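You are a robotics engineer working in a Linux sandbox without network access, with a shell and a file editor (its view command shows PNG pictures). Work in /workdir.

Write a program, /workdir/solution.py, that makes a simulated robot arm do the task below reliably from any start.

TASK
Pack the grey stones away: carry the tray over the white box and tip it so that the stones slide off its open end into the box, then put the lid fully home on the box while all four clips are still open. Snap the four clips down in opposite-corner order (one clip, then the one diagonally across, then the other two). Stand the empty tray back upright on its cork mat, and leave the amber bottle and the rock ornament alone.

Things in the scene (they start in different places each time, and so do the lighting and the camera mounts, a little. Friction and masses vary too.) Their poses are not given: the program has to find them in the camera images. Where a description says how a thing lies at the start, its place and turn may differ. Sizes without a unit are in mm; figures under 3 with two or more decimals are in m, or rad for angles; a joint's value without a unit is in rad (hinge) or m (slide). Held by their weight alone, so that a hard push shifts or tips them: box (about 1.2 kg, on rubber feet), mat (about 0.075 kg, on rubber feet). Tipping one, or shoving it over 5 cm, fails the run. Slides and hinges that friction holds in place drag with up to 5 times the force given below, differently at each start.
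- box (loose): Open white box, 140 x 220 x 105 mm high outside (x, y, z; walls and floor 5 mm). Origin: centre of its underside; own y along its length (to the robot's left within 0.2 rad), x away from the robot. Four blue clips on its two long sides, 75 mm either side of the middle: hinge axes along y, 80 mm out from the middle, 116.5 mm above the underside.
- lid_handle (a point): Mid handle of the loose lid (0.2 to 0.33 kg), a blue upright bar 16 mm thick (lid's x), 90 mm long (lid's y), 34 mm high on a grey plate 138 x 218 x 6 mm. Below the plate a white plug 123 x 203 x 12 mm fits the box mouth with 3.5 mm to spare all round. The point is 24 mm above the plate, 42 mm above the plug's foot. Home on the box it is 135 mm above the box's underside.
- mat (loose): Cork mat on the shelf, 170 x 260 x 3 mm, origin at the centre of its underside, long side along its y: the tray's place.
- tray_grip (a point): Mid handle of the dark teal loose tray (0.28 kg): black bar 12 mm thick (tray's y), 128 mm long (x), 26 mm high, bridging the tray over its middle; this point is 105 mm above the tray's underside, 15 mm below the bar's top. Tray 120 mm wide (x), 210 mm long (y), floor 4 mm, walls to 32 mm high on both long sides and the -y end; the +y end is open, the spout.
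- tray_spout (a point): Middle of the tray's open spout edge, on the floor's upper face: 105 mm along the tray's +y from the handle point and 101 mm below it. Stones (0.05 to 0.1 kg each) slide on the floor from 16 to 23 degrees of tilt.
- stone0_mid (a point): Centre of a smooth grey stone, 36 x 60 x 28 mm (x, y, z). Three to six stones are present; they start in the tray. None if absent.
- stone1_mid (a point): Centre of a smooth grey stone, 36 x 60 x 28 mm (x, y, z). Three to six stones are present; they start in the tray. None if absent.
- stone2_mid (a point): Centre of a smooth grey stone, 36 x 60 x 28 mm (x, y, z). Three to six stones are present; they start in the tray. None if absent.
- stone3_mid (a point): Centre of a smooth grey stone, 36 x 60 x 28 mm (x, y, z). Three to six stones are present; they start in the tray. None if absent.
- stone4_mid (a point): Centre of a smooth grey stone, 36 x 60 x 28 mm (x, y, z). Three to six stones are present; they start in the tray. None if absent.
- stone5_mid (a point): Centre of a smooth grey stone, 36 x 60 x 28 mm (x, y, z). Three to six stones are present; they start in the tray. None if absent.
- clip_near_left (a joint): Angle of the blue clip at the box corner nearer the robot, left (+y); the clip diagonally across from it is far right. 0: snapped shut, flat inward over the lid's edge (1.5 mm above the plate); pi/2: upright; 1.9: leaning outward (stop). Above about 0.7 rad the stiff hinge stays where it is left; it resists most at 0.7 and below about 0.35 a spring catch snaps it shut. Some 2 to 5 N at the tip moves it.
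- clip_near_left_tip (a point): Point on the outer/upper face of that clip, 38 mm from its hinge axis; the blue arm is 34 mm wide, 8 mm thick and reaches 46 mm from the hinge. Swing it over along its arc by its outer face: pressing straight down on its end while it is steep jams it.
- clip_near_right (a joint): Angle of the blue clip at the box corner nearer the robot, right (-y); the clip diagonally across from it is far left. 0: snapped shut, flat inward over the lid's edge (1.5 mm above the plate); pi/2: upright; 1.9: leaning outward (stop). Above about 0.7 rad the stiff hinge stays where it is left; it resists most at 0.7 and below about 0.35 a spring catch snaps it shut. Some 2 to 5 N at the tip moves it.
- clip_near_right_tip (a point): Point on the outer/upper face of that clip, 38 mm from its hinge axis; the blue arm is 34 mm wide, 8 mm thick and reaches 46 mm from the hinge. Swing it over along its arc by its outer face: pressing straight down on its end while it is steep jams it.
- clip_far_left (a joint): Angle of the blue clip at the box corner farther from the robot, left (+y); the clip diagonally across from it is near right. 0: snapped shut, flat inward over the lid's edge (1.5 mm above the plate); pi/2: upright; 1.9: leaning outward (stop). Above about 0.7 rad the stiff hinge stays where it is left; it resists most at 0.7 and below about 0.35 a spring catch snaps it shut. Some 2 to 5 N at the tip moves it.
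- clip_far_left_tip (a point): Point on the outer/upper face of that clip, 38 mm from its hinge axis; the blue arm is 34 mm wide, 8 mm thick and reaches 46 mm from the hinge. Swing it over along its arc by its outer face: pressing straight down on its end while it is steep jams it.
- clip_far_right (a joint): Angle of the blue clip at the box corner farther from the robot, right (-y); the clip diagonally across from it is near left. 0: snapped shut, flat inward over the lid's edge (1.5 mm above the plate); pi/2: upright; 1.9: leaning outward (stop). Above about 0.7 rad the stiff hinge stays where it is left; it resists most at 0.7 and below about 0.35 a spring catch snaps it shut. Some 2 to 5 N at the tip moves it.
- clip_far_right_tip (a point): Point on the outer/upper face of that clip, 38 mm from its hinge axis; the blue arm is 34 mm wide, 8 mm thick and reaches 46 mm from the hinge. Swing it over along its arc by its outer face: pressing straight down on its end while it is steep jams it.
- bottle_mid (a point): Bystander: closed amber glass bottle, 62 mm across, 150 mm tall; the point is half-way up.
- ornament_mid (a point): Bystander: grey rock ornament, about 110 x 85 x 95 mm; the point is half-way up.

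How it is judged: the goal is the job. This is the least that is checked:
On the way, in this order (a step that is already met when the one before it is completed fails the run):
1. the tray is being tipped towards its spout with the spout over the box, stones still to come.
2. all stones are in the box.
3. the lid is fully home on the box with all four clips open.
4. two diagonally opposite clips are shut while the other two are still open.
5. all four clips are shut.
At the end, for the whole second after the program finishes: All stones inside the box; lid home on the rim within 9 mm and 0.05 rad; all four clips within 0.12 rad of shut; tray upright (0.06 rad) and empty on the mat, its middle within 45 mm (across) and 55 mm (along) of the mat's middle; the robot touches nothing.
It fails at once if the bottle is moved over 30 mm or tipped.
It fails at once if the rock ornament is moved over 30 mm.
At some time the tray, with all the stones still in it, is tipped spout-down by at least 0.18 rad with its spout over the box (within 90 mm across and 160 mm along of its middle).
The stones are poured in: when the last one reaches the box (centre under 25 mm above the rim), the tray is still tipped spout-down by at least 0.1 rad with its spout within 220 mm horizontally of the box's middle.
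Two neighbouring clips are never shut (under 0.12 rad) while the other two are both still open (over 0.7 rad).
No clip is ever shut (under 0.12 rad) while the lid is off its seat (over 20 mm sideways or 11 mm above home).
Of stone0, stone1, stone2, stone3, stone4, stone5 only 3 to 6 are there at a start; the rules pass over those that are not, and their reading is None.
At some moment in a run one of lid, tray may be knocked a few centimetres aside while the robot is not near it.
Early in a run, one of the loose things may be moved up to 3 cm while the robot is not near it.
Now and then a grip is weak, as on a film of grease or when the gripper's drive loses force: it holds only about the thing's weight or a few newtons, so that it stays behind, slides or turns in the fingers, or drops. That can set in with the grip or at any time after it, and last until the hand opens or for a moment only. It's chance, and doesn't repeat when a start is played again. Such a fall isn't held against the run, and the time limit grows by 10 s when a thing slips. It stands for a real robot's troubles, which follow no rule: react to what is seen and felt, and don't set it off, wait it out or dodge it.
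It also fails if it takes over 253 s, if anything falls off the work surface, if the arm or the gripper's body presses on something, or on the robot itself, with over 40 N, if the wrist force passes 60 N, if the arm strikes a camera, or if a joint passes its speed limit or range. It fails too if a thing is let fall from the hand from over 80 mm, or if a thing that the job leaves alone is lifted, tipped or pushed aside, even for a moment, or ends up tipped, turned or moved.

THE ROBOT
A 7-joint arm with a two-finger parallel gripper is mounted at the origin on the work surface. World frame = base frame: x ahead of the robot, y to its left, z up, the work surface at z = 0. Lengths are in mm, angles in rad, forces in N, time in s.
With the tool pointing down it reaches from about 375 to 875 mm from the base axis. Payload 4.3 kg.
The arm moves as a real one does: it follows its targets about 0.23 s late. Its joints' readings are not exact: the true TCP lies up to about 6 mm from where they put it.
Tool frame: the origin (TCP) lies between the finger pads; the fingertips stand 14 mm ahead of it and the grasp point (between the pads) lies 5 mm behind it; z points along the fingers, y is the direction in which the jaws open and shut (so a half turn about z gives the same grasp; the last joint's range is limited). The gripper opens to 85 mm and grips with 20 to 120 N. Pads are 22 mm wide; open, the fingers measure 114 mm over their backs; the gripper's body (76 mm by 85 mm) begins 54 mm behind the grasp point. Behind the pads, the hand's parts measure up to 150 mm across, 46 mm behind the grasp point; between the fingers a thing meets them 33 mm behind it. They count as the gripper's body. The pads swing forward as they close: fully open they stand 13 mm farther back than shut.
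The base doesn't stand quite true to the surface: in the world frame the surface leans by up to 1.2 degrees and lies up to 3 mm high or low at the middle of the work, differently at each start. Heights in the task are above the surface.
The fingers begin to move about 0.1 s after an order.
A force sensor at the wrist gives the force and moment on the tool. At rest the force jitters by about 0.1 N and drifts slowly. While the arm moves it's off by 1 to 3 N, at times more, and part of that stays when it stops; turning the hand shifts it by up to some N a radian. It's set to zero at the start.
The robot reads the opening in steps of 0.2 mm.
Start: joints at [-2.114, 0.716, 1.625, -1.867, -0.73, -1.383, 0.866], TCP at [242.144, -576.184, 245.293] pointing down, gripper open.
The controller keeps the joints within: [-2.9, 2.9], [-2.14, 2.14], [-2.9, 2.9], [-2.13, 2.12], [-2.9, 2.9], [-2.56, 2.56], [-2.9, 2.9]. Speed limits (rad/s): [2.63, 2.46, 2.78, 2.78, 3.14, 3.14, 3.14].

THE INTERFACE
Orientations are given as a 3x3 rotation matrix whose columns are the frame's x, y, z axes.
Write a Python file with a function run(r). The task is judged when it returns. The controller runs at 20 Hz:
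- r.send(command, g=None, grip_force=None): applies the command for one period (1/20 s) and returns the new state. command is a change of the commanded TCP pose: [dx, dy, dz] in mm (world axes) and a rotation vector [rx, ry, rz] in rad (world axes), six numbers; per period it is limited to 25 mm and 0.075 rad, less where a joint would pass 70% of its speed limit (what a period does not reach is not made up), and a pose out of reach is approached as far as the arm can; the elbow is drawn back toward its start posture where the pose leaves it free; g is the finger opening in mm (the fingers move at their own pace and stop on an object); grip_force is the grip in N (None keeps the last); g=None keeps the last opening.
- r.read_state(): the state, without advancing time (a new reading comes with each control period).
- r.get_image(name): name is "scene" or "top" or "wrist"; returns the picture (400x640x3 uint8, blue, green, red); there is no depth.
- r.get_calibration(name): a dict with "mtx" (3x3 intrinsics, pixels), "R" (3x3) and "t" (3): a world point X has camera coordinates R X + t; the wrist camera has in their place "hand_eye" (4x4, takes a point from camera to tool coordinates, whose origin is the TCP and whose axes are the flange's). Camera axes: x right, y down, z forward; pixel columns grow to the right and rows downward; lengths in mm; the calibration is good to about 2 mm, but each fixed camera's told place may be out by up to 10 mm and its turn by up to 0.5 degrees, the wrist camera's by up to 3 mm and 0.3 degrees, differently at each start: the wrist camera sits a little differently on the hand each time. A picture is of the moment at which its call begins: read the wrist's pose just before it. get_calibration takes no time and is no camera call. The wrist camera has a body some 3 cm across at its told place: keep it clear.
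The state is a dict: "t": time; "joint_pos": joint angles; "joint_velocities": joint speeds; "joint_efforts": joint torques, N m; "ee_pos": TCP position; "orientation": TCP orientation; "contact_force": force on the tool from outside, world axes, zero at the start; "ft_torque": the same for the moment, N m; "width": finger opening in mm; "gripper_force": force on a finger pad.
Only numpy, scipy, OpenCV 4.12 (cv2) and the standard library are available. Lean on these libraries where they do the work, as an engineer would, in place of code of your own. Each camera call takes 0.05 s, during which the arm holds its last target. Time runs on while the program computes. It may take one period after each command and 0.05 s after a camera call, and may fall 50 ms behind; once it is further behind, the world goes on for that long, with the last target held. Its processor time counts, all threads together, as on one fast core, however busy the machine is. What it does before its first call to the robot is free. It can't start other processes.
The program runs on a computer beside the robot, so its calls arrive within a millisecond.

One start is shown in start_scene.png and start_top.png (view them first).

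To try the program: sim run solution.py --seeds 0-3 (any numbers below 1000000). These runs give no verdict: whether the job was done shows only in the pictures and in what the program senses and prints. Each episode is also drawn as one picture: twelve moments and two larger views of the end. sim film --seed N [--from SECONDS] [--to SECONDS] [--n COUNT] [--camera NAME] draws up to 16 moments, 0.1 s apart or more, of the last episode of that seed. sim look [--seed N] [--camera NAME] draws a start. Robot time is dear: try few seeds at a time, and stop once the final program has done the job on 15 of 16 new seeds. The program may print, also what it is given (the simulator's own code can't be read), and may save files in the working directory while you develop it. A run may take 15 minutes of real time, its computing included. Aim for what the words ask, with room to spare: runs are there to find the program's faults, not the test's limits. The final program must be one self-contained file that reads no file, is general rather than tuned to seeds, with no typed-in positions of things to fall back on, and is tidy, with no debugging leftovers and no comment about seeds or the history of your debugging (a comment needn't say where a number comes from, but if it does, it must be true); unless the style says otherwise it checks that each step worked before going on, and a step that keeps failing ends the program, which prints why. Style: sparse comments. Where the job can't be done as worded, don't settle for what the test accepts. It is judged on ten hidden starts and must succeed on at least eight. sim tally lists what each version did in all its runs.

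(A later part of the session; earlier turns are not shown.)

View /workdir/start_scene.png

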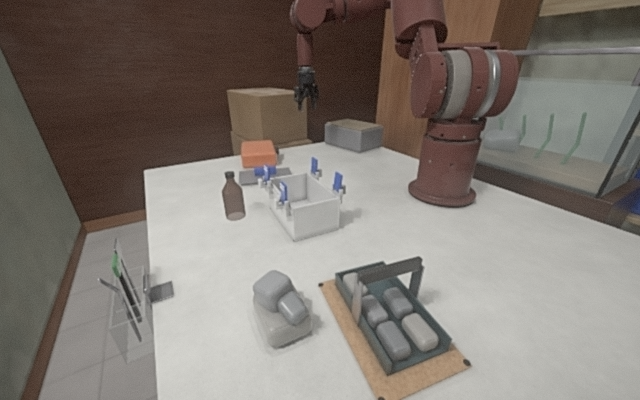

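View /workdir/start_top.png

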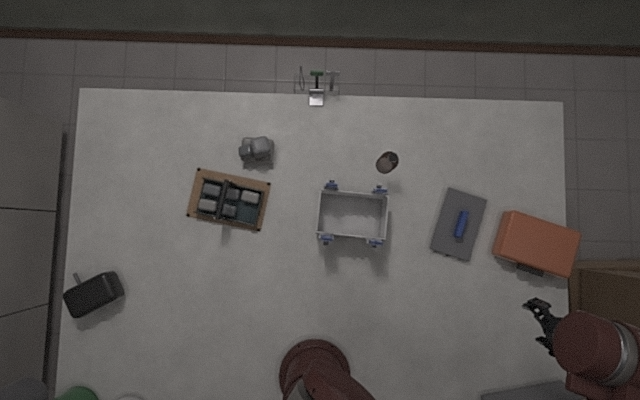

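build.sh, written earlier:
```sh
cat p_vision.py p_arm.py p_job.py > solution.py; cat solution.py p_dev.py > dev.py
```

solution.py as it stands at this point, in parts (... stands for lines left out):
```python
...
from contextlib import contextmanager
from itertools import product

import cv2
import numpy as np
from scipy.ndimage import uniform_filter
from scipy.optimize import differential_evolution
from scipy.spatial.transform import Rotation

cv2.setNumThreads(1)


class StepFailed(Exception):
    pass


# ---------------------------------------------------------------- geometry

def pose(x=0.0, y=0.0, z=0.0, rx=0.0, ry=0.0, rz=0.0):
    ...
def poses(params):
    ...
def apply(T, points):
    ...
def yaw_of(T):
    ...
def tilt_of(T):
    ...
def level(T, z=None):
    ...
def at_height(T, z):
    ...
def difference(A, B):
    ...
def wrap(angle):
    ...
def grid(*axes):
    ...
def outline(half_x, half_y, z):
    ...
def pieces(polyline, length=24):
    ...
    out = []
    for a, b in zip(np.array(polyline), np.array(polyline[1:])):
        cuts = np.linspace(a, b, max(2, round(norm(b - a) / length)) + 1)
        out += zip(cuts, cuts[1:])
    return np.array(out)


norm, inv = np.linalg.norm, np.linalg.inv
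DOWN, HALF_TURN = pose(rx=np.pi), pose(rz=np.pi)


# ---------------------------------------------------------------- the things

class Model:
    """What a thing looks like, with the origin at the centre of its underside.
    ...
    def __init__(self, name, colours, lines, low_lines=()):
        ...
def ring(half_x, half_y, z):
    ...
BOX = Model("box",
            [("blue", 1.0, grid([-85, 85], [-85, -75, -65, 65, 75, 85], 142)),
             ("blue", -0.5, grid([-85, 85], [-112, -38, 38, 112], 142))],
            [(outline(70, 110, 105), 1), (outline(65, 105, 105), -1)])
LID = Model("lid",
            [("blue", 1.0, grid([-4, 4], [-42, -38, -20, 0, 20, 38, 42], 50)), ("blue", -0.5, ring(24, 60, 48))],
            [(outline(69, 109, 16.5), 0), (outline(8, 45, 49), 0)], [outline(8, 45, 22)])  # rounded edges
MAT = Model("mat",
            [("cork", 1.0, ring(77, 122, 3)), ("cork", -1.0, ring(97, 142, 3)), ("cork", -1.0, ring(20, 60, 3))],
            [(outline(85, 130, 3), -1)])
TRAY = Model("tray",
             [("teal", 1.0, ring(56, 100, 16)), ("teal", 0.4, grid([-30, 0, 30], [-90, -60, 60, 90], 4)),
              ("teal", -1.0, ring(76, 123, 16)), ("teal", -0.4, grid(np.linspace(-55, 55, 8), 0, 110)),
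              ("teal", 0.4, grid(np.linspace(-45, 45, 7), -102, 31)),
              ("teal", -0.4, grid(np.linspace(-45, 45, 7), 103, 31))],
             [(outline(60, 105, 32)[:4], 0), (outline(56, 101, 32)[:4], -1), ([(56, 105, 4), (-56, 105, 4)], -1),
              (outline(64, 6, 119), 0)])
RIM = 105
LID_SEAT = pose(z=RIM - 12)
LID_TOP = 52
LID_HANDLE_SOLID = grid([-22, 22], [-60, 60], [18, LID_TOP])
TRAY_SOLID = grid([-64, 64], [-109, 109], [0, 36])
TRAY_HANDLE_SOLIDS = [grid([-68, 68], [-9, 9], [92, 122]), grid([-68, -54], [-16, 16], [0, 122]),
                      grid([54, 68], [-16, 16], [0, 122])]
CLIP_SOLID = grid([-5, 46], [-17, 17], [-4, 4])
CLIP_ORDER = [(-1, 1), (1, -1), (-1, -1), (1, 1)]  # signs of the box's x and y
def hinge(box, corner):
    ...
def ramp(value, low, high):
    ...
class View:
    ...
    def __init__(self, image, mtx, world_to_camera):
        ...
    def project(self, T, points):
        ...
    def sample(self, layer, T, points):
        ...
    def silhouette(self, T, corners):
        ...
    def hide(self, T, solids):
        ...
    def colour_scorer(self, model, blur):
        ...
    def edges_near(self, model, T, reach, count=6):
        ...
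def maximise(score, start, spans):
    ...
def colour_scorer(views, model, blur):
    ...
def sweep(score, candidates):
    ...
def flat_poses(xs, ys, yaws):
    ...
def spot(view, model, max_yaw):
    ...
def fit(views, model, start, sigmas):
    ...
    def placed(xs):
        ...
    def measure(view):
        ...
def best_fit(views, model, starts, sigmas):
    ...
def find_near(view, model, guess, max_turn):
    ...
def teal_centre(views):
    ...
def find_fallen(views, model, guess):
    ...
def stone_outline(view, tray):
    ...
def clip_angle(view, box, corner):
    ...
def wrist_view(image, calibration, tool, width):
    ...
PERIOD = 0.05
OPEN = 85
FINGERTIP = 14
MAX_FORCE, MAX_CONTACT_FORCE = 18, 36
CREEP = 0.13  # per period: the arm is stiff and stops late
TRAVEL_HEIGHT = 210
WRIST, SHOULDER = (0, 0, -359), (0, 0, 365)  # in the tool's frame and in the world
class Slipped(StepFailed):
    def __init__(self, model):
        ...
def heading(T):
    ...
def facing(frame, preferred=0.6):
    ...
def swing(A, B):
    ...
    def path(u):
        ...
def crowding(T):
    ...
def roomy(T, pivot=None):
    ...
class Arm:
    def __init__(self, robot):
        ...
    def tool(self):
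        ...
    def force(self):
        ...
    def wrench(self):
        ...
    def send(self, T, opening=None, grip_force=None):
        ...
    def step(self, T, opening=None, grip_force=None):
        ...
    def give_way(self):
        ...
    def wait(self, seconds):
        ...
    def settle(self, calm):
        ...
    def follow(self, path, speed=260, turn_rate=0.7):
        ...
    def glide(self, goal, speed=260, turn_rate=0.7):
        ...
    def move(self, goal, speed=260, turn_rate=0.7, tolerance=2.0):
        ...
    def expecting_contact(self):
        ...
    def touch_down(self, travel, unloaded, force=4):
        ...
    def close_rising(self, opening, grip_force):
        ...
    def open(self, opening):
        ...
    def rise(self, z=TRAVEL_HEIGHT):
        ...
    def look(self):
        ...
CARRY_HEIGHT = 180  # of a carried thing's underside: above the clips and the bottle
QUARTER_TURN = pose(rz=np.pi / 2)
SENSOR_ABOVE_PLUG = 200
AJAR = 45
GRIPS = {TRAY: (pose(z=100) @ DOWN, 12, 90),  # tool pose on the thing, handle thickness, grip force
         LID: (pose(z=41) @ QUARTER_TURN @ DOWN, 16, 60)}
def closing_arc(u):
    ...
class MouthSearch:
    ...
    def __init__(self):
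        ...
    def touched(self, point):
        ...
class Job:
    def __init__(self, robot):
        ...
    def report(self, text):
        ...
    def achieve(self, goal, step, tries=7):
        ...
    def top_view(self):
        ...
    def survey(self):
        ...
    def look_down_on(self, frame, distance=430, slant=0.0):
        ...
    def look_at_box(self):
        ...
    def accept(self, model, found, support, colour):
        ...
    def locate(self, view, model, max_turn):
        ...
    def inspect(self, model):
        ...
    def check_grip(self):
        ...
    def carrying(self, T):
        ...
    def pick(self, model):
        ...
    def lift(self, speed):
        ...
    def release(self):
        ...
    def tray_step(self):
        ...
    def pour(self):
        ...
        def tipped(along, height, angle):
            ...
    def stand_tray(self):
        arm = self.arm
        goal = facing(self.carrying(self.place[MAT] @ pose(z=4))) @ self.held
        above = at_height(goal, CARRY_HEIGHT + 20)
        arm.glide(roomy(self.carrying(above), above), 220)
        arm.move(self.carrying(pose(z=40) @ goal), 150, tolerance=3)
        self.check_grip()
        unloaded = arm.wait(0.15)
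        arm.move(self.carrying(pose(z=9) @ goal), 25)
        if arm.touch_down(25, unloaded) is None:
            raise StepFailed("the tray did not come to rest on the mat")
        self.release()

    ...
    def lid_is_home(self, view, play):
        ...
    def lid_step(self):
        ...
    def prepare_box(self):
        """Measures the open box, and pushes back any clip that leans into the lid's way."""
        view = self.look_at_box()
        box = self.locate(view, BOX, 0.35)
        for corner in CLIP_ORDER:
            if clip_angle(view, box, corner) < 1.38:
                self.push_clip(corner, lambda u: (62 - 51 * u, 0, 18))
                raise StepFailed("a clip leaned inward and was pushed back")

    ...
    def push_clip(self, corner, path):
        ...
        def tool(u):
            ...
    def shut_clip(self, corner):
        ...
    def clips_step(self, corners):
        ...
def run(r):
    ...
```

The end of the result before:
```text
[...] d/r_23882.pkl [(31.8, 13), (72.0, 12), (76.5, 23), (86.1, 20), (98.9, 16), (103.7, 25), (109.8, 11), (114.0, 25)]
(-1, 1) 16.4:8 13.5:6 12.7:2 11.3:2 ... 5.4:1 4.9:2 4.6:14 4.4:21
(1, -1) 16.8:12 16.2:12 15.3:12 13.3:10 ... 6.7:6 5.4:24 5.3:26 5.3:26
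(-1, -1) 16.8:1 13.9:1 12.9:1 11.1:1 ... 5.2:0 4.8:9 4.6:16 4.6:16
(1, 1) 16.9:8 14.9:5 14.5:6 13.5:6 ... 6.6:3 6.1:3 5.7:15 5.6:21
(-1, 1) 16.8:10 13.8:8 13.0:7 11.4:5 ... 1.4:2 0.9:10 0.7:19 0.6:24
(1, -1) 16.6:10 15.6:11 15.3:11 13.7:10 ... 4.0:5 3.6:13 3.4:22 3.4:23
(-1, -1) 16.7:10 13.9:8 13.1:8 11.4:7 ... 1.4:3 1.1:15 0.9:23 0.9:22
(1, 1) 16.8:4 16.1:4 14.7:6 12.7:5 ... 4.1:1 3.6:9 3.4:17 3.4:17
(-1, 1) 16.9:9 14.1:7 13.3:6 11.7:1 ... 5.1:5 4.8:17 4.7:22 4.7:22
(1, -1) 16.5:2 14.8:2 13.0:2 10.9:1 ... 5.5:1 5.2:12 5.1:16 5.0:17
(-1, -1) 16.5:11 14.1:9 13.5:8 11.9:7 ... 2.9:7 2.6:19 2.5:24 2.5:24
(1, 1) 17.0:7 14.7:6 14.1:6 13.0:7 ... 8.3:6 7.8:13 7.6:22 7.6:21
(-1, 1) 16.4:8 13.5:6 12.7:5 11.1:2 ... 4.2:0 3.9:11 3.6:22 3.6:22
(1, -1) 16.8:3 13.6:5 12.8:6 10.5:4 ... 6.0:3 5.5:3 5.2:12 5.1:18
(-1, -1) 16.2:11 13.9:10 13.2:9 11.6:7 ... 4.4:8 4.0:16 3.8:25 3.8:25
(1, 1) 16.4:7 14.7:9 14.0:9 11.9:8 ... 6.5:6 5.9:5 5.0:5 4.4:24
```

```bash
cd /workdir; python3 - <<'E'
s=open('p_job.py').read()
s=s.replace("(62 - 51 * u, 0, 18)","(60 - 47 * u, 0, 22 + 10 * u)")
s=s.replace('''        if arm.touch_down(25, unloaded) is None:
            raise StepFailed("the tray did not come to rest on the mat")
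''','''        if arm.touch_down(20, unloaded) is None:
            self.check_grip()  # in a weak grip it comes to rest without pressing back
            if (inv(goal) @ arm.tool @ self.held)[2, 3] > 5:
                raise StepFailed("the tray did not come to rest on the mat")
''')
open('p_job.py','w').write(s)
s=open('p_vision.py').read()
s=s.replace('''cv2.setNumThreads(1)
''','''cv2.setNumThreads(1)
norm, inv = np.linalg.norm, np.linalg.inv
''',1).replace('''norm, inv = np.linalg.norm, np.linalg.inv
DOWN''','DOWN')
open('p_vision.py','w').write(s)
E
sh build.sh; cat dev.py > lean.py; cat >> lean.py <<'E'
def _run(r):
    job=Job(r);job.achieve("find",job.survey)
    job.push_clip((1,-1),lambda u:closing_arc(.6*u))
    job.achieve("box ready",lambda: job.prepare_box() or True)
E
sim run lean.py --seeds 7; awk 'length>120' solution.py; cat solution.py
```

```text
seed 7: ran (16.41 s, 0.76 s of it while the program computed)
  peaks (forces smoothed over 0.04 s; joint_speed as a share of its limit): {'wrist_N': 9.41, 'joint_speed': 0.29}
  printed:
    d/r_13961.pkl
       loc 1 4.8 box [568.9   -40.4     0.1     0.001  -0.003  -0.089] 0.69 0.95
       4.8 s  done: find
       loc 2 14.9 box [550.    -33.9     0.      0.002  -0.002  -0.148] 0.67 0.91
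      clip 1.60  clip 1.75  clip 1.60  clip 1.50  14.9 s  done: box ready
seed 7 drawn, picture: /workdir/pics/film_33_7.png
1 run
"""Pour the stones from the tray into the box, fit the lid and snap the clips shut.

Poses are 4x4 matrices in mm. The top camera finds things roughly; the wrist camera
then places them by fitting their known colours and edges.
"""
from contextlib import contextmanager
from itertools import product

import cv2
import numpy as np
from scipy.ndimage import uniform_filter
from scipy.optimize import differential_evolution
from scipy.spatial.transform import Rotation

cv2.setNumThreads(1)
norm, inv = np.linalg.norm, np.linalg.inv


class StepFailed(Exception):
    pass


# ---------------------------------------------------------------- geometry

def pose(x=0.0, y=0.0, z=0.0, rx=0.0, ry=0.0, rz=0.0):
    return poses(np.array([[x, y, z, rx, ry, rz]], float))[0]


def poses(params):
    out = np.tile(np.eye(4), (len(params), 1, 1))
    out[:, :3, :3] = Rotation.from_euler("xyz", params[:, 3:]).as_matrix()
    out[:, :3, 3] = params[:, :3]
    return out


def apply(T, points):
    return np.asarray(points, float) @ T[:3, :3].T + T[:3, 3]


def yaw_of(T):
    return np.arctan2(T[1, 0], T[0, 0])


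def tilt_of(T):
    return np.arccos(min(1.0, abs(T[2, 2])))


def level(T, z=None):
    return pose(T[0, 3], T[1, 3], T[2, 3] if z is None else z, rz=yaw_of(T))


def at_height(T, z):
    return pose(z=z - T[2, 3]) @ T


def difference(A, B):
    """Shift and rotation vector, in world axes, that take A to B."""
    return B[:3, 3] - A[:3, 3], Rotation.from_matrix(B[:3, :3] @ A[:3, :3].T).as_rotvec()


def wrap(angle):
    return (angle + np.pi) % (2 * np.pi) - np.pi


def grid(*axes):
    return np.array(list(product(*map(np.atleast_1d, axes))), float)


def outline(half_x, half_y, z):
    return [(-half_x, half_y, z), (-half_x, -half_y, z), (half_x, -half_y, z),
            (half_x, half_y, z), (-half_x, half_y, z)]


def pieces(polyline, length=24):
    """A polyline cut into short pieces, as an array of (start, end)."""
    out = []
    for a, b in zip(np.array(polyline), np.array(polyline[1:])):
        cuts = np.linspace(a, b, max(2, round(norm(b - a) / length)) + 1)
        out += zip(cuts, cuts[1:])
    return np.array(out)


DOWN, HALF_TURN = pose(rx=np.pi), pose(rz=np.pi)


# ---------------------------------------------------------------- the things

class Model:
    """What a thing looks like, with the origin at the centre of its underside.

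    colours: (colour, weight, points), the weight negative where the colour must be absent.
    lines: (anticlockwise polyline, side), side 1 if it is usually brighter inside, -1 if outside, else 0.
    low_lines: polylines at the foot of upright faces, which show only from outside.
    """

    def __init__(self, name, colours, lines, low_lines=()):
        self.name, self.colours = name, colours
        rows = [(piece, side, False) for line, side in lines for piece in pieces(line)]
        rows += [(piece, 0, True) for line in low_lines for piece in pieces(line)]
        self.edges, self.sides, self.low = map(np.array, zip(*rows))


def ring(half_x, half_y, z):
    return pieces(outline(half_x, half_y, z), 30).mean(1)


BOX = Model("box",
            [("blue", 1.0, grid([-85, 85], [-85, -75, -65, 65, 75, 85], 142)),
             ("blue", -0.5, grid([-85, 85], [-112, -38, 38, 112], 142))],
            [(outline(70, 110, 105), 1), (outline(65, 105, 105), -1)])
LID = Model("lid",
            [("blue", 1.0, grid([-4, 4], [-42, -38, -20, 0, 20, 38, 42], 50)), ("blue", -0.5, ring(24, 60, 48))],
            [(outline(69, 109, 16.5), 0), (outline(8, 45, 49), 0)], [outline(8, 45, 22)])  # rounded edges
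MAT = Model("mat",
            [("cork", 1.0, ring(77, 122, 3)), ("cork", -1.0, ring(97, 142, 3)), ("cork", -1.0, ring(20, 60, 3))],
            [(outline(85, 130, 3), -1)])
TRAY = Model("tray",
             [("teal", 1.0, ring(56, 100, 16)), ("teal", 0.4, grid([-30, 0, 30], [-90, -60, 60, 90], 4)),
              ("teal", -1.0, ring(76, 123, 16)), ("teal", -0.4, grid(np.linspace(-55, 55, 8), 0, 110)),
              ("teal", 0.4, grid(np.linspace(-45, 45, 7), -102, 31)),
              ("teal", -0.4, grid(np.linspace(-45, 45, 7), 103, 31))],
             [(outline(60, 105, 32)[:4], 0), (outline(56, 101, 32)[:4], -1), ([(56, 105, 4), (-56, 105, 4)], -1),
              (outline(64, 6, 119), 0)])

RIM = 105
LID_SEAT = pose(z=RIM - 12)
LID_TOP = 52
LID_HANDLE_SOLID = grid([-22, 22], [-60, 60], [18, LID_TOP])
TRAY_SOLID = grid([-64, 64], [-109, 109], [0, 36])
TRAY_HANDLE_SOLIDS = [grid([-68, 68], [-9, 9], [92, 122]), grid([-68, -54], [-16, 16], [0, 122]),
                      grid([54, 68], [-16, 16], [0, 122])]
CLIP_SOLID = grid([-5, 46], [-17, 17], [-4, 4])
CLIP_ORDER = [(-1, 1), (1, -1), (-1, -1), (1, 1)]  # signs of the box's x and y


def hinge(box, corner):
    """Frame on a clip's hinge, x pointing inward over the lid."""
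    return box @ pose(80 * corner[0], 75 * corner[1], 116.5, rz=np.pi * (corner[0] > 0))


# ---------------------------------------------------------------- vision

def ramp(value, low, high):
    return np.clip((value - low) / (high - low), 0, 1)


class View:
    """One picture, with its projection and its colour and edge maps."""

    def __init__(self, image, mtx, world_to_camera):
        self.projection = np.asarray(mtx) @ world_to_camera[:3]
        self.focal = mtx[0][0]
        self.eye = -world_to_camera[:3, :3].T @ world_to_camera[:3, 3]
        image = cv2.GaussianBlur(image.astype(np.float32), (0, 0), 0.7)
        pixels = image[::4, ::4].reshape(-1, 3)
        pixels = pixels[np.ptp(pixels, axis=1) <= 0.25 * pixels.max(1)]
        pixels = pixels[pixels.sum(1) >= np.percentile(pixels.sum(1), 60)]
        self.image = image / np.median(pixels, 0)  # the work surface becomes (1, 1, 1)
        b, g, r = cv2.split(self.image)
        total = b + g + r + 0.15
        blue = ramp((b - np.maximum(g, r)) / total, 0.028, 0.06)
        self.colour = {
            "blue": blue,
            "teal": ramp((np.minimum(b, g) - r) / total, 0.009, 0.021) * (1 - blue),
            "cork": ramp((r - b) / total, 0.04, 0.1) * ramp((g - b) / (abs(r - b) + 0.01), 0.2, 0.33)}
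        self.contrast = cv2.merge([np.sqrt(total / 3), (b - r) / total, (g - (b + r) / 2) / total])
        self.clear = np.ones(image.shape[:2], np.float32)

    def project(self, T, points):
        """Pixels of points given in frame T, which may be a stack of frames."""
        M = (self.projection @ T).astype(np.float32)
        h = M[..., :3] @ np.asarray(points, np.float32).T + M[..., 3:]
        depth = np.maximum(h[..., 2, :], 1)
        return h[..., 0, :] / depth, h[..., 1, :] / depth

    def sample(self, layer, T, points):
        return cv2.remap(layer, *map(np.atleast_2d, self.project(T, points)), cv2.INTER_LINEAR)

    def silhouette(self, T, corners):
        hull = cv2.convexHull(np.column_stack(self.project(T, corners)).round().astype(np.int32))
        return cv2.fillConvexPoly(np.zeros(self.clear.shape, np.uint8), hull, 1) > 0

    def hide(self, T, solids):
        for corners in solids:
            self.clear[self.silhouette(T, corners)] = 0

    def colour_scorer(self, model, blur):
        layers = {name: cv2.GaussianBlur(self.colour[name] * self.clear, (0, 0), blur)
                  for name, _, _ in model.colours}
        return lambda Ts: sum(weight * self.sample(layers[name], Ts, points).mean(1)
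                              for name, weight, points in model.colours)

    def edges_near(self, model, T, reach, count=6):
        """Picture edges parallel to each visible piece of the model.

        Returns their offsets in pixels, their merits (0 to 1), and each piece's pixel normal and index.
        """
        a, b = (np.column_stack(self.project(T, model.edges[:, i])) for i in (0, 1))
        inward = (b - a)[:, ::-1] * [1, -1] / (norm(b - a, axis=1, keepdims=True) + 1e-6)
        steps = np.arange(-reach - 1, reach + 1.1, 0.5)
        spine = a[:, None] + (b - a)[:, None] * np.linspace(0.1, 0.9, 12)[:, None]
        clear = cv2.remap(self.clear, spine.astype(np.float32), None, cv2.INTER_LINEAR).min(1) > 0.9
        start, end = model.edges.transpose(1, 0, 2)
        outside = np.cross(end - start, apply(inv(T), self.eye) - start)[:, 2] < 0
        seen = np.flatnonzero(clear & (outside | ~model.low))
        strips = (spine[:, :, None] + inward[:, None, None] * steps[:, None]).astype(np.float32)
        profile = cv2.remap(self.contrast, strips.reshape(-1, len(steps), 2), None, cv2.INTER_LINEAR,
                            borderMode=cv2.BORDER_REPLICATE).reshape(*strips.shape[:3], 3).mean(1)[seen]
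        slope = profile[:, 2:] - profile[:, :-2]
        size = norm(slope, axis=2)
        left, mid, right = size[:, :-2], size[:, 1:-1], size[:, 2:]
        offset = steps[2:-2] + 0.25 * (right - left) / np.maximum(2 * mid - left - right, 1e-9)
        merit = ((mid > left) & (mid >= right)) * (0.7 * ramp(mid, 0.003, 0.015) + 0.3 * ramp(mid, 0.015, 0.07))
        merit *= np.where(slope[:, 1:-1, 0] * model.sides[seen, None] < 0, 0.3, 1)
        best = np.argsort(-merit, axis=1)[:, :count]
        return (np.clip(np.take_along_axis(offset, best, 1), -reach, reach), np.take_along_axis(merit, best, 1),
                inward[seen], seen)


def maximise(score, start, spans):
    """Best pose within +-spans (x, y, z, rx, ry, rz) of start, and its score."""
    spans = np.array(spans, float)
    best = differential_evolution(lambda x: -score(start @ poses(x.T)), list(zip(-spans, spans)), x0=np.zeros(6),
                                  popsize=10, maxiter=30, tol=1e-3, recombination=0.9, seed=0, polish=False,
                                  vectorized=True, updating="deferred")
    return start @ pose(*best.x), -best.fun


def colour_scorer(views, model, blur):
    scorers = [view.colour_scorer(model, blur) for view in views]
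    return lambda Ts: np.mean([score(Ts) for score in scorers], 0)


def sweep(score, candidates):
    scores = [score(part) for part in np.array_split(candidates, len(candidates) // 4000 + 1)]
    return candidates[np.concatenate(scores).argmax()]


def flat_poses(xs, ys, yaws):
    out = np.tile(poses(grid(0, 0, 0, 0, 0, yaws)), (len(xs) * len(ys), 1, 1, 1))
    out[:, :, :2, 3] = grid(xs, ys)[:, None]
    return out.reshape(-1, 4, 4)


def spot(view, model, max_yaw):
    """Rough pose of a thing standing anywhere within the arm's reach, and its colour score."""
    candidates = flat_poses(np.arange(150, 880, 10), np.arange(-750, 751, 10), np.arange(-max_yaw, max_yaw, 0.14))
    rough = sweep(view.colour_scorer(model, 1.5), candidates)
    return maximise(view.colour_scorer(model, 0.8), rough, [12, 12, 0.1, 0.001, 0.001, 0.15])


def fit(views, model, start, sigmas):
    """Pose refined on edges, and how well (0 to 1) the visible edges bear it out.

    sigmas say how far start may be out in x, y, z, rx, ry, rz. Many perturbed starts are drawn to their
    nearest edges side by side, so that a shadow or a parallel edge does not capture the fit.
    """
    middles = model.edges.mean(1)
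    pivot = pose(z=middles[:, 2].mean())
    rng = np.random.default_rng(0)
    x, support = np.zeros(6), 0.0

    def placed(xs):
        return start @ pivot @ poses(np.atleast_2d(xs) * sigmas) @ inv(pivot)

    def measure(view):
        offset, merit, normal, seen = view.edges_near(model, placed(x)[0], 24)
        pixels = np.stack(view.project(placed(x + 0.1 * np.eye(7, 6, -1)), middles[seen]), axis=2)
        return offset, merit, ((pixels[1:] - pixels[0]) * normal).sum(2).T / 0.1

    for scatter in (1.0, 0.6, 0.3, 0.0):
        offset, merit, jacobian = map(np.concatenate, zip(*map(measure, views)))
        if len(offset) < 6:
            return start, 0.0
        moves = rng.normal(0, scatter, (250 if scatter else 1, 6))
        moves[0] = 0
        for width in (2.5, 2.5, 1.5, 1.5, 1.0, 1.0, 0.8, 0.8) if scatter > 0.5 else (1.2, 1.0, 0.8, 0.8):
            error = offset - (moves @ jacobian.T)[..., None]
            weight = merit * np.exp(-0.5 * np.minimum((error / width) ** 2, 50))
            nearest = weight.argmax(2)[..., None]
            weight, error = (np.take_along_axis(v, nearest, 2)[..., 0] for v in (weight, error))
            prior = 0.8 * width ** 2
            hessian = (jacobian.T * weight[:, None]) @ jacobian + prior * np.eye(6)
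            gradient = (weight * error) @ jacobian - prior * (x + moves)
            moves += np.linalg.solve(hessian, gradient[..., None])[..., 0]
        supports = (weight.sum(1) - 0.4 * ((x + moves) ** 2).sum(1)) / len(offset)
        x, support = x + moves[supports.argmax()], supports.max()
    return placed(x)[0], support


def best_fit(views, model, starts, sigmas):
    """The fit that edges and colours together bear out best, with both scores."""
    colours = colour_scorer(views, model, 1.5)
    fits = [fit(views, model, start, sigmas) for start in starts]
    return max(((T, support, colours(T[None])[0]) for T, support in fits), key=lambda f: f[1] + 0.5 * f[2])


def find_near(view, model, guess, max_turn):
    """A thing that has at most slid and turned from guess. The tray may be either way round."""
    upright = tilt_of(guess) < 0.045
    guess = level(guess) if upright else guess
    offsets, score = np.arange(-102, 103, 6), view.colour_scorer(model, 3)
    turns = np.arange(-round(max_turn / 0.08), round(max_turn / 0.08) + 1) * 0.08
    roughs = np.array([sweep(score, guess @ flat_poses(offsets, offsets, turn)) for turn in turns])
    starts = [*roughs[np.argsort(-score(roughs))[:2]], roughs[len(turns) // 2], guess]
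    if model is TRAY:
        starts.append(starts[0] @ HALF_TURN)
    lean = 0.012 if upright else 0.03
    return best_fit([view], model, starts, [7, 7, 8, lean, lean, 0.06])


def teal_centre(views):
    """Where two views place the middle of the tray's teal."""
    pixels = []
    for view in views:
        mask = (view.colour["teal"] * view.clear > 0.95).astype(np.uint8)
        mask = cv2.morphologyEx(cv2.medianBlur(mask, 5), cv2.MORPH_CLOSE, np.ones((25, 25)))
        contours = cv2.findContours(mask, cv2.RETR_EXTERNAL, cv2.CHAIN_APPROX_SIMPLE)[0]
        if not contours:
            raise StepFailed("the tray is not in sight")
        pixels.append(np.array(cv2.minAreaRect(max(contours, key=cv2.contourArea))[0]))
    point = cv2.triangulatePoints(views[0].projection, views[1].projection, *pixels).ravel()
    return point[:3] / point[3]


def find_fallen(views, model, guess):
< truncated lines 337-557 >
...20 if i < 19 else grip_force)
            self.wait(0.35)

    def open(self, opening):
        self.holding = None
        with self.expecting_contact():
            self.step(self.target, opening)
            self.wait(0.1 + abs(self.state["width"] - opening) / 130)

    def rise(self, z=TRAVEL_HEIGHT):
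        if self.target[2, 3] < z - 5:
            self.glide(at_height(self.target, z))

    def look(self):
        self.wait(PERIOD)
        return wrist_view(self.robot.get_image("wrist"), self.robot.get_calibration("wrist"), self.tool,
                          self.state["width"])


# ---------------------------------------------------------------- the job

CARRY_HEIGHT = 180  # of a carried thing's underside: above the clips and the bottle
QUARTER_TURN = pose(rz=np.pi / 2)
SENSOR_ABOVE_PLUG = 200
AJAR = 45
GRIPS = {TRAY: (pose(z=100) @ DOWN, 12, 90),  # tool pose on the thing, handle thickness, grip force
         LID: (pose(z=41) @ QUARTER_TURN @ DOWN, 16, 60)}


def closing_arc(u):
    """The fingertips' inner edge rides on the clip's outer face. It stays low, as rising would lift the box."""
    angle = 2.2 - 1.92 * u
    radius = 33 / np.sin(max(angle, np.pi / 2)) + 2 * max(angle - 1.2, 0)
    return apply(pose(x=-11, ry=-angle), [radius, 0, 4])


class MouthSearch:
    """Belief about how far the box's mouth lies from where it was seen, from the plug's contacts with the rim."""

    def __init__(self):
        self.offsets = np.stack(np.mgrid[-12:12.1:0.5, -12:12.1:0.5], axis=2)
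        self.belief = np.exp(-0.5 * (norm(self.offsets, axis=2) / 3) ** 2)
        self.aim = np.zeros(2)

    def touched(self, point):
        """point: where on the plug the rim pushed. The mouth lies away from one of the sides near it."""
        near_side = abs(point) > [25, 45]
        overlaps = (self.aim - self.offsets) * np.sign(point) > 2.5
        self.belief *= np.where((near_side & overlaps).any(2), 1, 0.01)
        self.aim = self.offsets.reshape(-1, 2)[uniform_filter(self.belief, 9).argmax()]


class Job:
    def __init__(self, robot):
        self.robot, self.arm = robot, Arm(robot)
        self.parked = self.arm.tool
        self.place = {}  # where each thing was last seen or put
        self.astray = set()  # things that fell, or were not found there
        self.held = None  # pose of the gripped thing in the tool's frame
        self.loaded, self.poured = True, False
        self.shut = set()

    def report(self, text):
        print(f"{self.arm.state['t']:6.1f} s  {text}")

    def achieve(self, goal, step, tries=7):
        """Repeats a step until it reports that its goal is met."""
        reason = "the check afterwards kept failing"
        for _ in range(tries):
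            try:
                if step():
                    return self.report(f"done: {goal}")
            except StepFailed as failure:
                if isinstance(failure, Slipped):
                    self.place[failure.model] = self.arm.tool @ self.held
                    self.astray.add(failure.model)
                    if failure.model is TRAY and self.loaded:
                        self.report("warning: stones that spill from a falling tray are not looked for")
                reason = str(failure)
                self.report(reason)
        raise StepFailed(f"could not {goal}: {reason}")

    # ---- seeing

    def top_view(self):
        if norm(difference(self.arm.target, self.parked)[0]) > 10:
            self.arm.rise()
            self.arm.move(self.parked, tolerance=4)
        camera = self.robot.get_calibration("top")
        return View(self.robot.get_image("top"), camera["mtx"], np.column_stack([camera["R"], camera["t"]]))

    def survey(self):
        view = self.top_view()
        for model, max_yaw in ((MAT, np.pi / 2), (LID, np.pi / 2), (BOX, 0.42)):
            self.place[model], score = spot(view, model, max_yaw)
            if score < 0.1:
                raise StepFailed(f"the {model.name} is not in sight")
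            if model is LID:
                view.hide(self.place[LID], [LID_HANDLE_SOLID])
        self.place[TRAY] = self.place[MAT]
        self.locate(self.look_at_box(), BOX, 0.35)
        return True

    def look_down_on(self, frame, distance=430, slant=0.0):
        self.arm.rise()
        self.arm.step(self.arm.target, OPEN)
        over = level(frame) @ pose(rx=slant) @ pose(0.115 * distance - 72, -20, distance - 128) @ DOWN
        self.arm.move(roomy(over, frame), tolerance=4)
        return self.arm.look()

    def look_at_box(self):
        return self.look_down_on(self.place[BOX] @ pose(z=RIM) @ QUARTER_TURN, 400)

    def accept(self, model, found, support, colour):
        if support < 0.42 or colour < 0.3:
            self.astray.add(model)
            raise StepFailed(f"the {model.name} is not where it was expected")
        self.astray.discard(model)
        self.place[model] = found
        return found

    def locate(self, view, model, max_turn):
        return self.accept(model, *find_near(view, model, self.place[model], max_turn))

    def inspect(self, model):
        """Finds the tray or the lid from above, and returns the view."""
        frame = facing(level(self.place[model], 0) @ level(GRIPS[model][0], 0))
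        if model in self.astray:
            views = [self.look_down_on(at_height(frame, 50), 480, slant) for slant in (0.3, -0.1)]
            self.accept(model, *find_fallen(views, model, self.place[model]))
            return views[-1]
        view = self.look_down_on(at_height(frame, self.place[model][2, 3]))
        self.locate(view, model, np.pi / 2)
        return view

    def check_grip(self):
        """Measures where the gripped thing sits in the fingers; returns the view and how far it has shifted."""
        arm, model = self.arm, self.arm.holding
        view, before = arm.look(), self.held
        found, support = fit([view], model, arm.tool @ before, [2, 2, 3, 0.003, 0.003, 0.006])
        slides = poses(grid(0, 0, [0, 8, 16, 24], 0, np.arange(-3, 4) * 0.1, 0)) if support < 0.5 else [np.eye(4)]
        slid, slid_support, _ = best_fit([view], model, arm.tool @ slides @ before, [3, 3, 5, 0.03, 0.03, 0.015])
        self.held = inv(arm.tool) @ (slid if slid_support > support + 0.15 else found)
        corners = model.edges[:, 0]
        return view, norm(apply(self.held, corners) - apply(before, corners), axis=1).max()

    # ---- handling

    def carrying(self, T):
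        """The tool pose that has the gripped thing at T."""
        return T @ inv(self.held)

    def pick(self, model):
        arm = self.arm
        handle, thickness, grip_force = GRIPS[model]
        if tilt_of(self.place[model]) > 1.0:
            raise StepFailed(f"the {model.name} lies with its handle out of reach")
        arm.step(arm.target, AJAR)
        grasp = facing(self.place[model] @ handle)
        approach = grasp @ pose(z=-55)
        arm.glide(roomy(at_height(approach, max(TRAVEL_HEIGHT, approach[2, 3] + 20))))
        for _ in range(3):
            arm.move(grasp @ pose(z=-55), tolerance=3)
            before, grasp = grasp, facing(self.locate(arm.look(), model, 0.7) @ handle, heading(grasp))
            if norm(difference(before, grasp)[0]) < 8:
                break
        arm.step(arm.target, thickness + 18)
        arm.move(grasp @ pose(z=2), 55)
        self.held = inv(pose(z=2) @ arm.tool) @ self.place[model]
        arm.close_rising(thickness + 8, grip_force)
        if abs(arm.state["width"] - thickness) > 4:
            arm.open(AJAR)
            raise StepFailed(f"the fingers missed the {model.name}'s handle")
        arm.holding = model
        shift = self.check_grip()[1]
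        if arm.state["gripper_force"] < 0.6 * grip_force or (shift > 8 and tilt_of(self.place[model]) < 0.05):
            arm.touch_down(8, arm.wait(0.15))
            arm.open(AJAR)
            raise StepFailed(f"the grip on the {model.name} is weak")

    def lift(self, speed):
        now = self.arm.target @ self.held
        if now[2, 3] < CARRY_HEIGHT - 5:
            self.arm.glide(self.carrying(level(now, CARRY_HEIGHT)), speed)

    def release(self):
        self.place[self.arm.holding] = self.arm.tool @ self.held
        self.arm.open(AJAR)

    # ---- the tray

    def tray_step(self):
        if not self.arm.holding:
            view, tray = self.inspect(TRAY), self.place[TRAY]
            mat, support, _ = find_near(view, MAT, self.place[MAT], 0.35)
            if support > 0.5:
                self.place[MAT] = mat
            self.loaded = not self.poured or stone_outline(view, tray) > 16
            offset = inv(self.place[MAT]) @ tray
            if not self.loaded and max(abs(offset[:2, 3])) < 22 and tilt_of(offset) < 0.04:
                return True
            self.pick(TRAY)
        self.lift(150)
        if self.loaded:
            self.pour()
        self.stand_tray()
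        return False

    def pour(self):
        arm = self.arm

        def tipped(along, height, angle):
            """Tool pose that has the spout's edge at that place over the box's centre line."""
            return self.carrying(self.place[BOX] @ pose(0, along, height, rx=-angle) @ pose(y=-105))

        arm.move(tipped(-40, CARRY_HEIGHT, 0), 170, 0.5, tolerance=4)
        view, _ = self.check_grip()
        view.hide(arm.tool @ self.held, [TRAY_SOLID] + TRAY_HANDLE_SOLIDS)
        shifted = self.place[BOX] @ flat_poses([-20, 0, 20], [-20, 0, 20], 0)
        box, support, _ = best_fit([view], BOX, shifted, [8, 8, 1, 0.003, 0.003, 0.04])
        if support > 0.45 and norm(difference(box, self.place[BOX])[0]) > 7:
            self.place[BOX] = box
            arm.glide(tipped(-40, CARRY_HEIGHT, 0), 100)
        low = RIM + 17
        arm.glide(tipped(-15, low, 0.21), 100, 0.2)
        arm.follow(lambda u: tipped(-15 - 35 * u, low, 0.21 + 0.35 * u), turn_rate=0.11)
        arm.wait(0.5)
        self.loaded, self.poured = False, True
        arm.follow(lambda u: tipped(-50, low + (CARRY_HEIGHT + 10 - low) * u, 0.56 * (1 - u)), 150, 0.4)

    def stand_tray(self):
        arm = self.arm
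        goal = facing(self.carrying(self.place[MAT] @ pose(z=4))) @ self.held
        above = at_height(goal, CARRY_HEIGHT + 20)
        arm.glide(roomy(self.carrying(above), above), 220)
        arm.move(self.carrying(pose(z=40) @ goal), 150, tolerance=3)
        self.check_grip()
        unloaded = arm.wait(0.15)
        arm.move(self.carrying(pose(z=9) @ goal), 25)
        if arm.touch_down(20, unloaded) is None:
            self.check_grip()  # in a weak grip it comes to rest without pressing back
            if (inv(goal) @ arm.tool @ self.held)[2, 3] > 5:
                raise StepFailed("the tray did not come to rest on the mat")
        self.release()

    # ---- the lid

    def lid_is_home(self, view, play):
        try:
            offset = inv(self.place[BOX] @ LID_SEAT) @ self.locate(view, LID, 0.35)
        except StepFailed:
            return False
        return max(abs(offset[:2, 3])) < play and offset[2, 3] < 8 and tilt_of(offset) < 0.05

    def lid_step(self):
        arm = self.arm
        if not arm.holding:
            if norm((self.place[LID] - self.place[BOX])[:2, 3]) > 190:
                self.prepare_box()
            self.inspect(LID)
            self.pick(LID)
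        self.lift(200)
        seat = facing(self.carrying(self.place[BOX] @ LID_SEAT), np.pi / 2) @ self.held
        arm.move(self.carrying(at_height(seat, CARRY_HEIGHT)), 220, 0.8)
        self.check_grip()
        unloaded, search = arm.wait(0.15), MouthSearch()
        for _ in range(6):
            arm.move(self.carrying(seat @ pose(*search.aim, 18)), 45, tolerance=1)
            contact = arm.touch_down(25, unloaded)
            if contact is None or (inv(seat) @ arm.tool @ self.held)[2, 3] < 5:
                self.release()
                return self.lid_is_home(self.look_at_box(), 7 + max(abs(search.aim)) / 2)
            fx, fy, fz, mx, my, _ = contact
            search.touched(np.array([-my - SENSOR_ABOVE_PLUG * fx, mx - SENSOR_ABOVE_PLUG * fy]) / fz @ seat[:2, :2])
        raise StepFailed("the lid does not go in")

    def prepare_box(self):
        """Measures the open box, and pushes back any clip that leans into the lid's way."""
        view = self.look_at_box()
        box = self.locate(view, BOX, 0.35)
        for corner in CLIP_ORDER:
            if clip_angle(view, box, corner) < 1.38:
                self.push_clip(corner, lambda u: (60 - 47 * u, 0, 22 + 10 * u))
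                raise StepFailed("a clip leaned inward and was pushed back")

    # ---- the clips

    def push_clip(self, corner, path):
        """Leads the middle of the shut fingertips along path(0..1), given in the hinge's frame."""
        arm, box = self.arm, self.place[BOX]

        def tool(u):
            T = box @ DOWN
            T[:3, 3] = apply(hinge(box, corner) @ pose(z=FINGERTIP), path(u))
            return T

        arm.rise(200)
        arm.step(arm.target, 0, 60)
        arm.move(at_height(tool(0), 200), tolerance=4)
        arm.move(tool(0), 80, tolerance=3)
        with arm.expecting_contact():
            arm.follow(tool, 26)

    def shut_clip(self, corner):
        """Swings a clip over and presses it onto its stop, as a stiff hinge can hold against the catch."""
        arm = self.arm
        self.push_clip(corner, closing_arc)
        stopped = arm.touch_down(16, arm.wrench, 9) is not None
        height = apply(inv(hinge(self.place[BOX], corner)) @ arm.tool, [0, 0, FINGERTIP])[2]
        with arm.expecting_contact():
            arm.rise(200)
        return stopped and height < 11.5

    def clips_step(self, corners):
        """Makes sure of the lid from close by, shuts those of the clips that are still open, and looks at them."""
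        self.arm.rise()
        self.arm.move(at_height(self.place[BOX] @ pose(-35, -20) @ DOWN, 225), tolerance=4)
        if not self.lid_is_home(self.arm.look(), 14):
            if self.shut:
                raise StepFailed("the lid has left its seat")
            self.achieve("put the lid home again", self.lid_step, 3)
        for corner in corners:
            if corner not in self.shut and self.shut_clip(corner):
                self.shut.add(corner)
        view = self.look_at_box()
        self.shut = {corner for corner in self.shut if clip_angle(view, self.place[BOX], corner) < 0.5}
        return self.shut.issuperset(corners)


def run(r):
    job = Job(r)
    try:
        job.achieve("find the things", job.survey, 3)
        job.achieve("pour the stones and stand the tray on its mat", job.tray_step)
        job.achieve("put the lid home", job.lid_step)
        job.achieve("shut one diagonal pair of clips", lambda: job.clips_step(CLIP_ORDER[:2]), 3)
        job.achieve("shut all four clips", lambda: job.clips_step(CLIP_ORDER), 3)
        job.achieve("leave the empty tray on its mat", job.tray_step)
    except StepFailed as failure:
        job.report(f"stopped: {failure}")
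```

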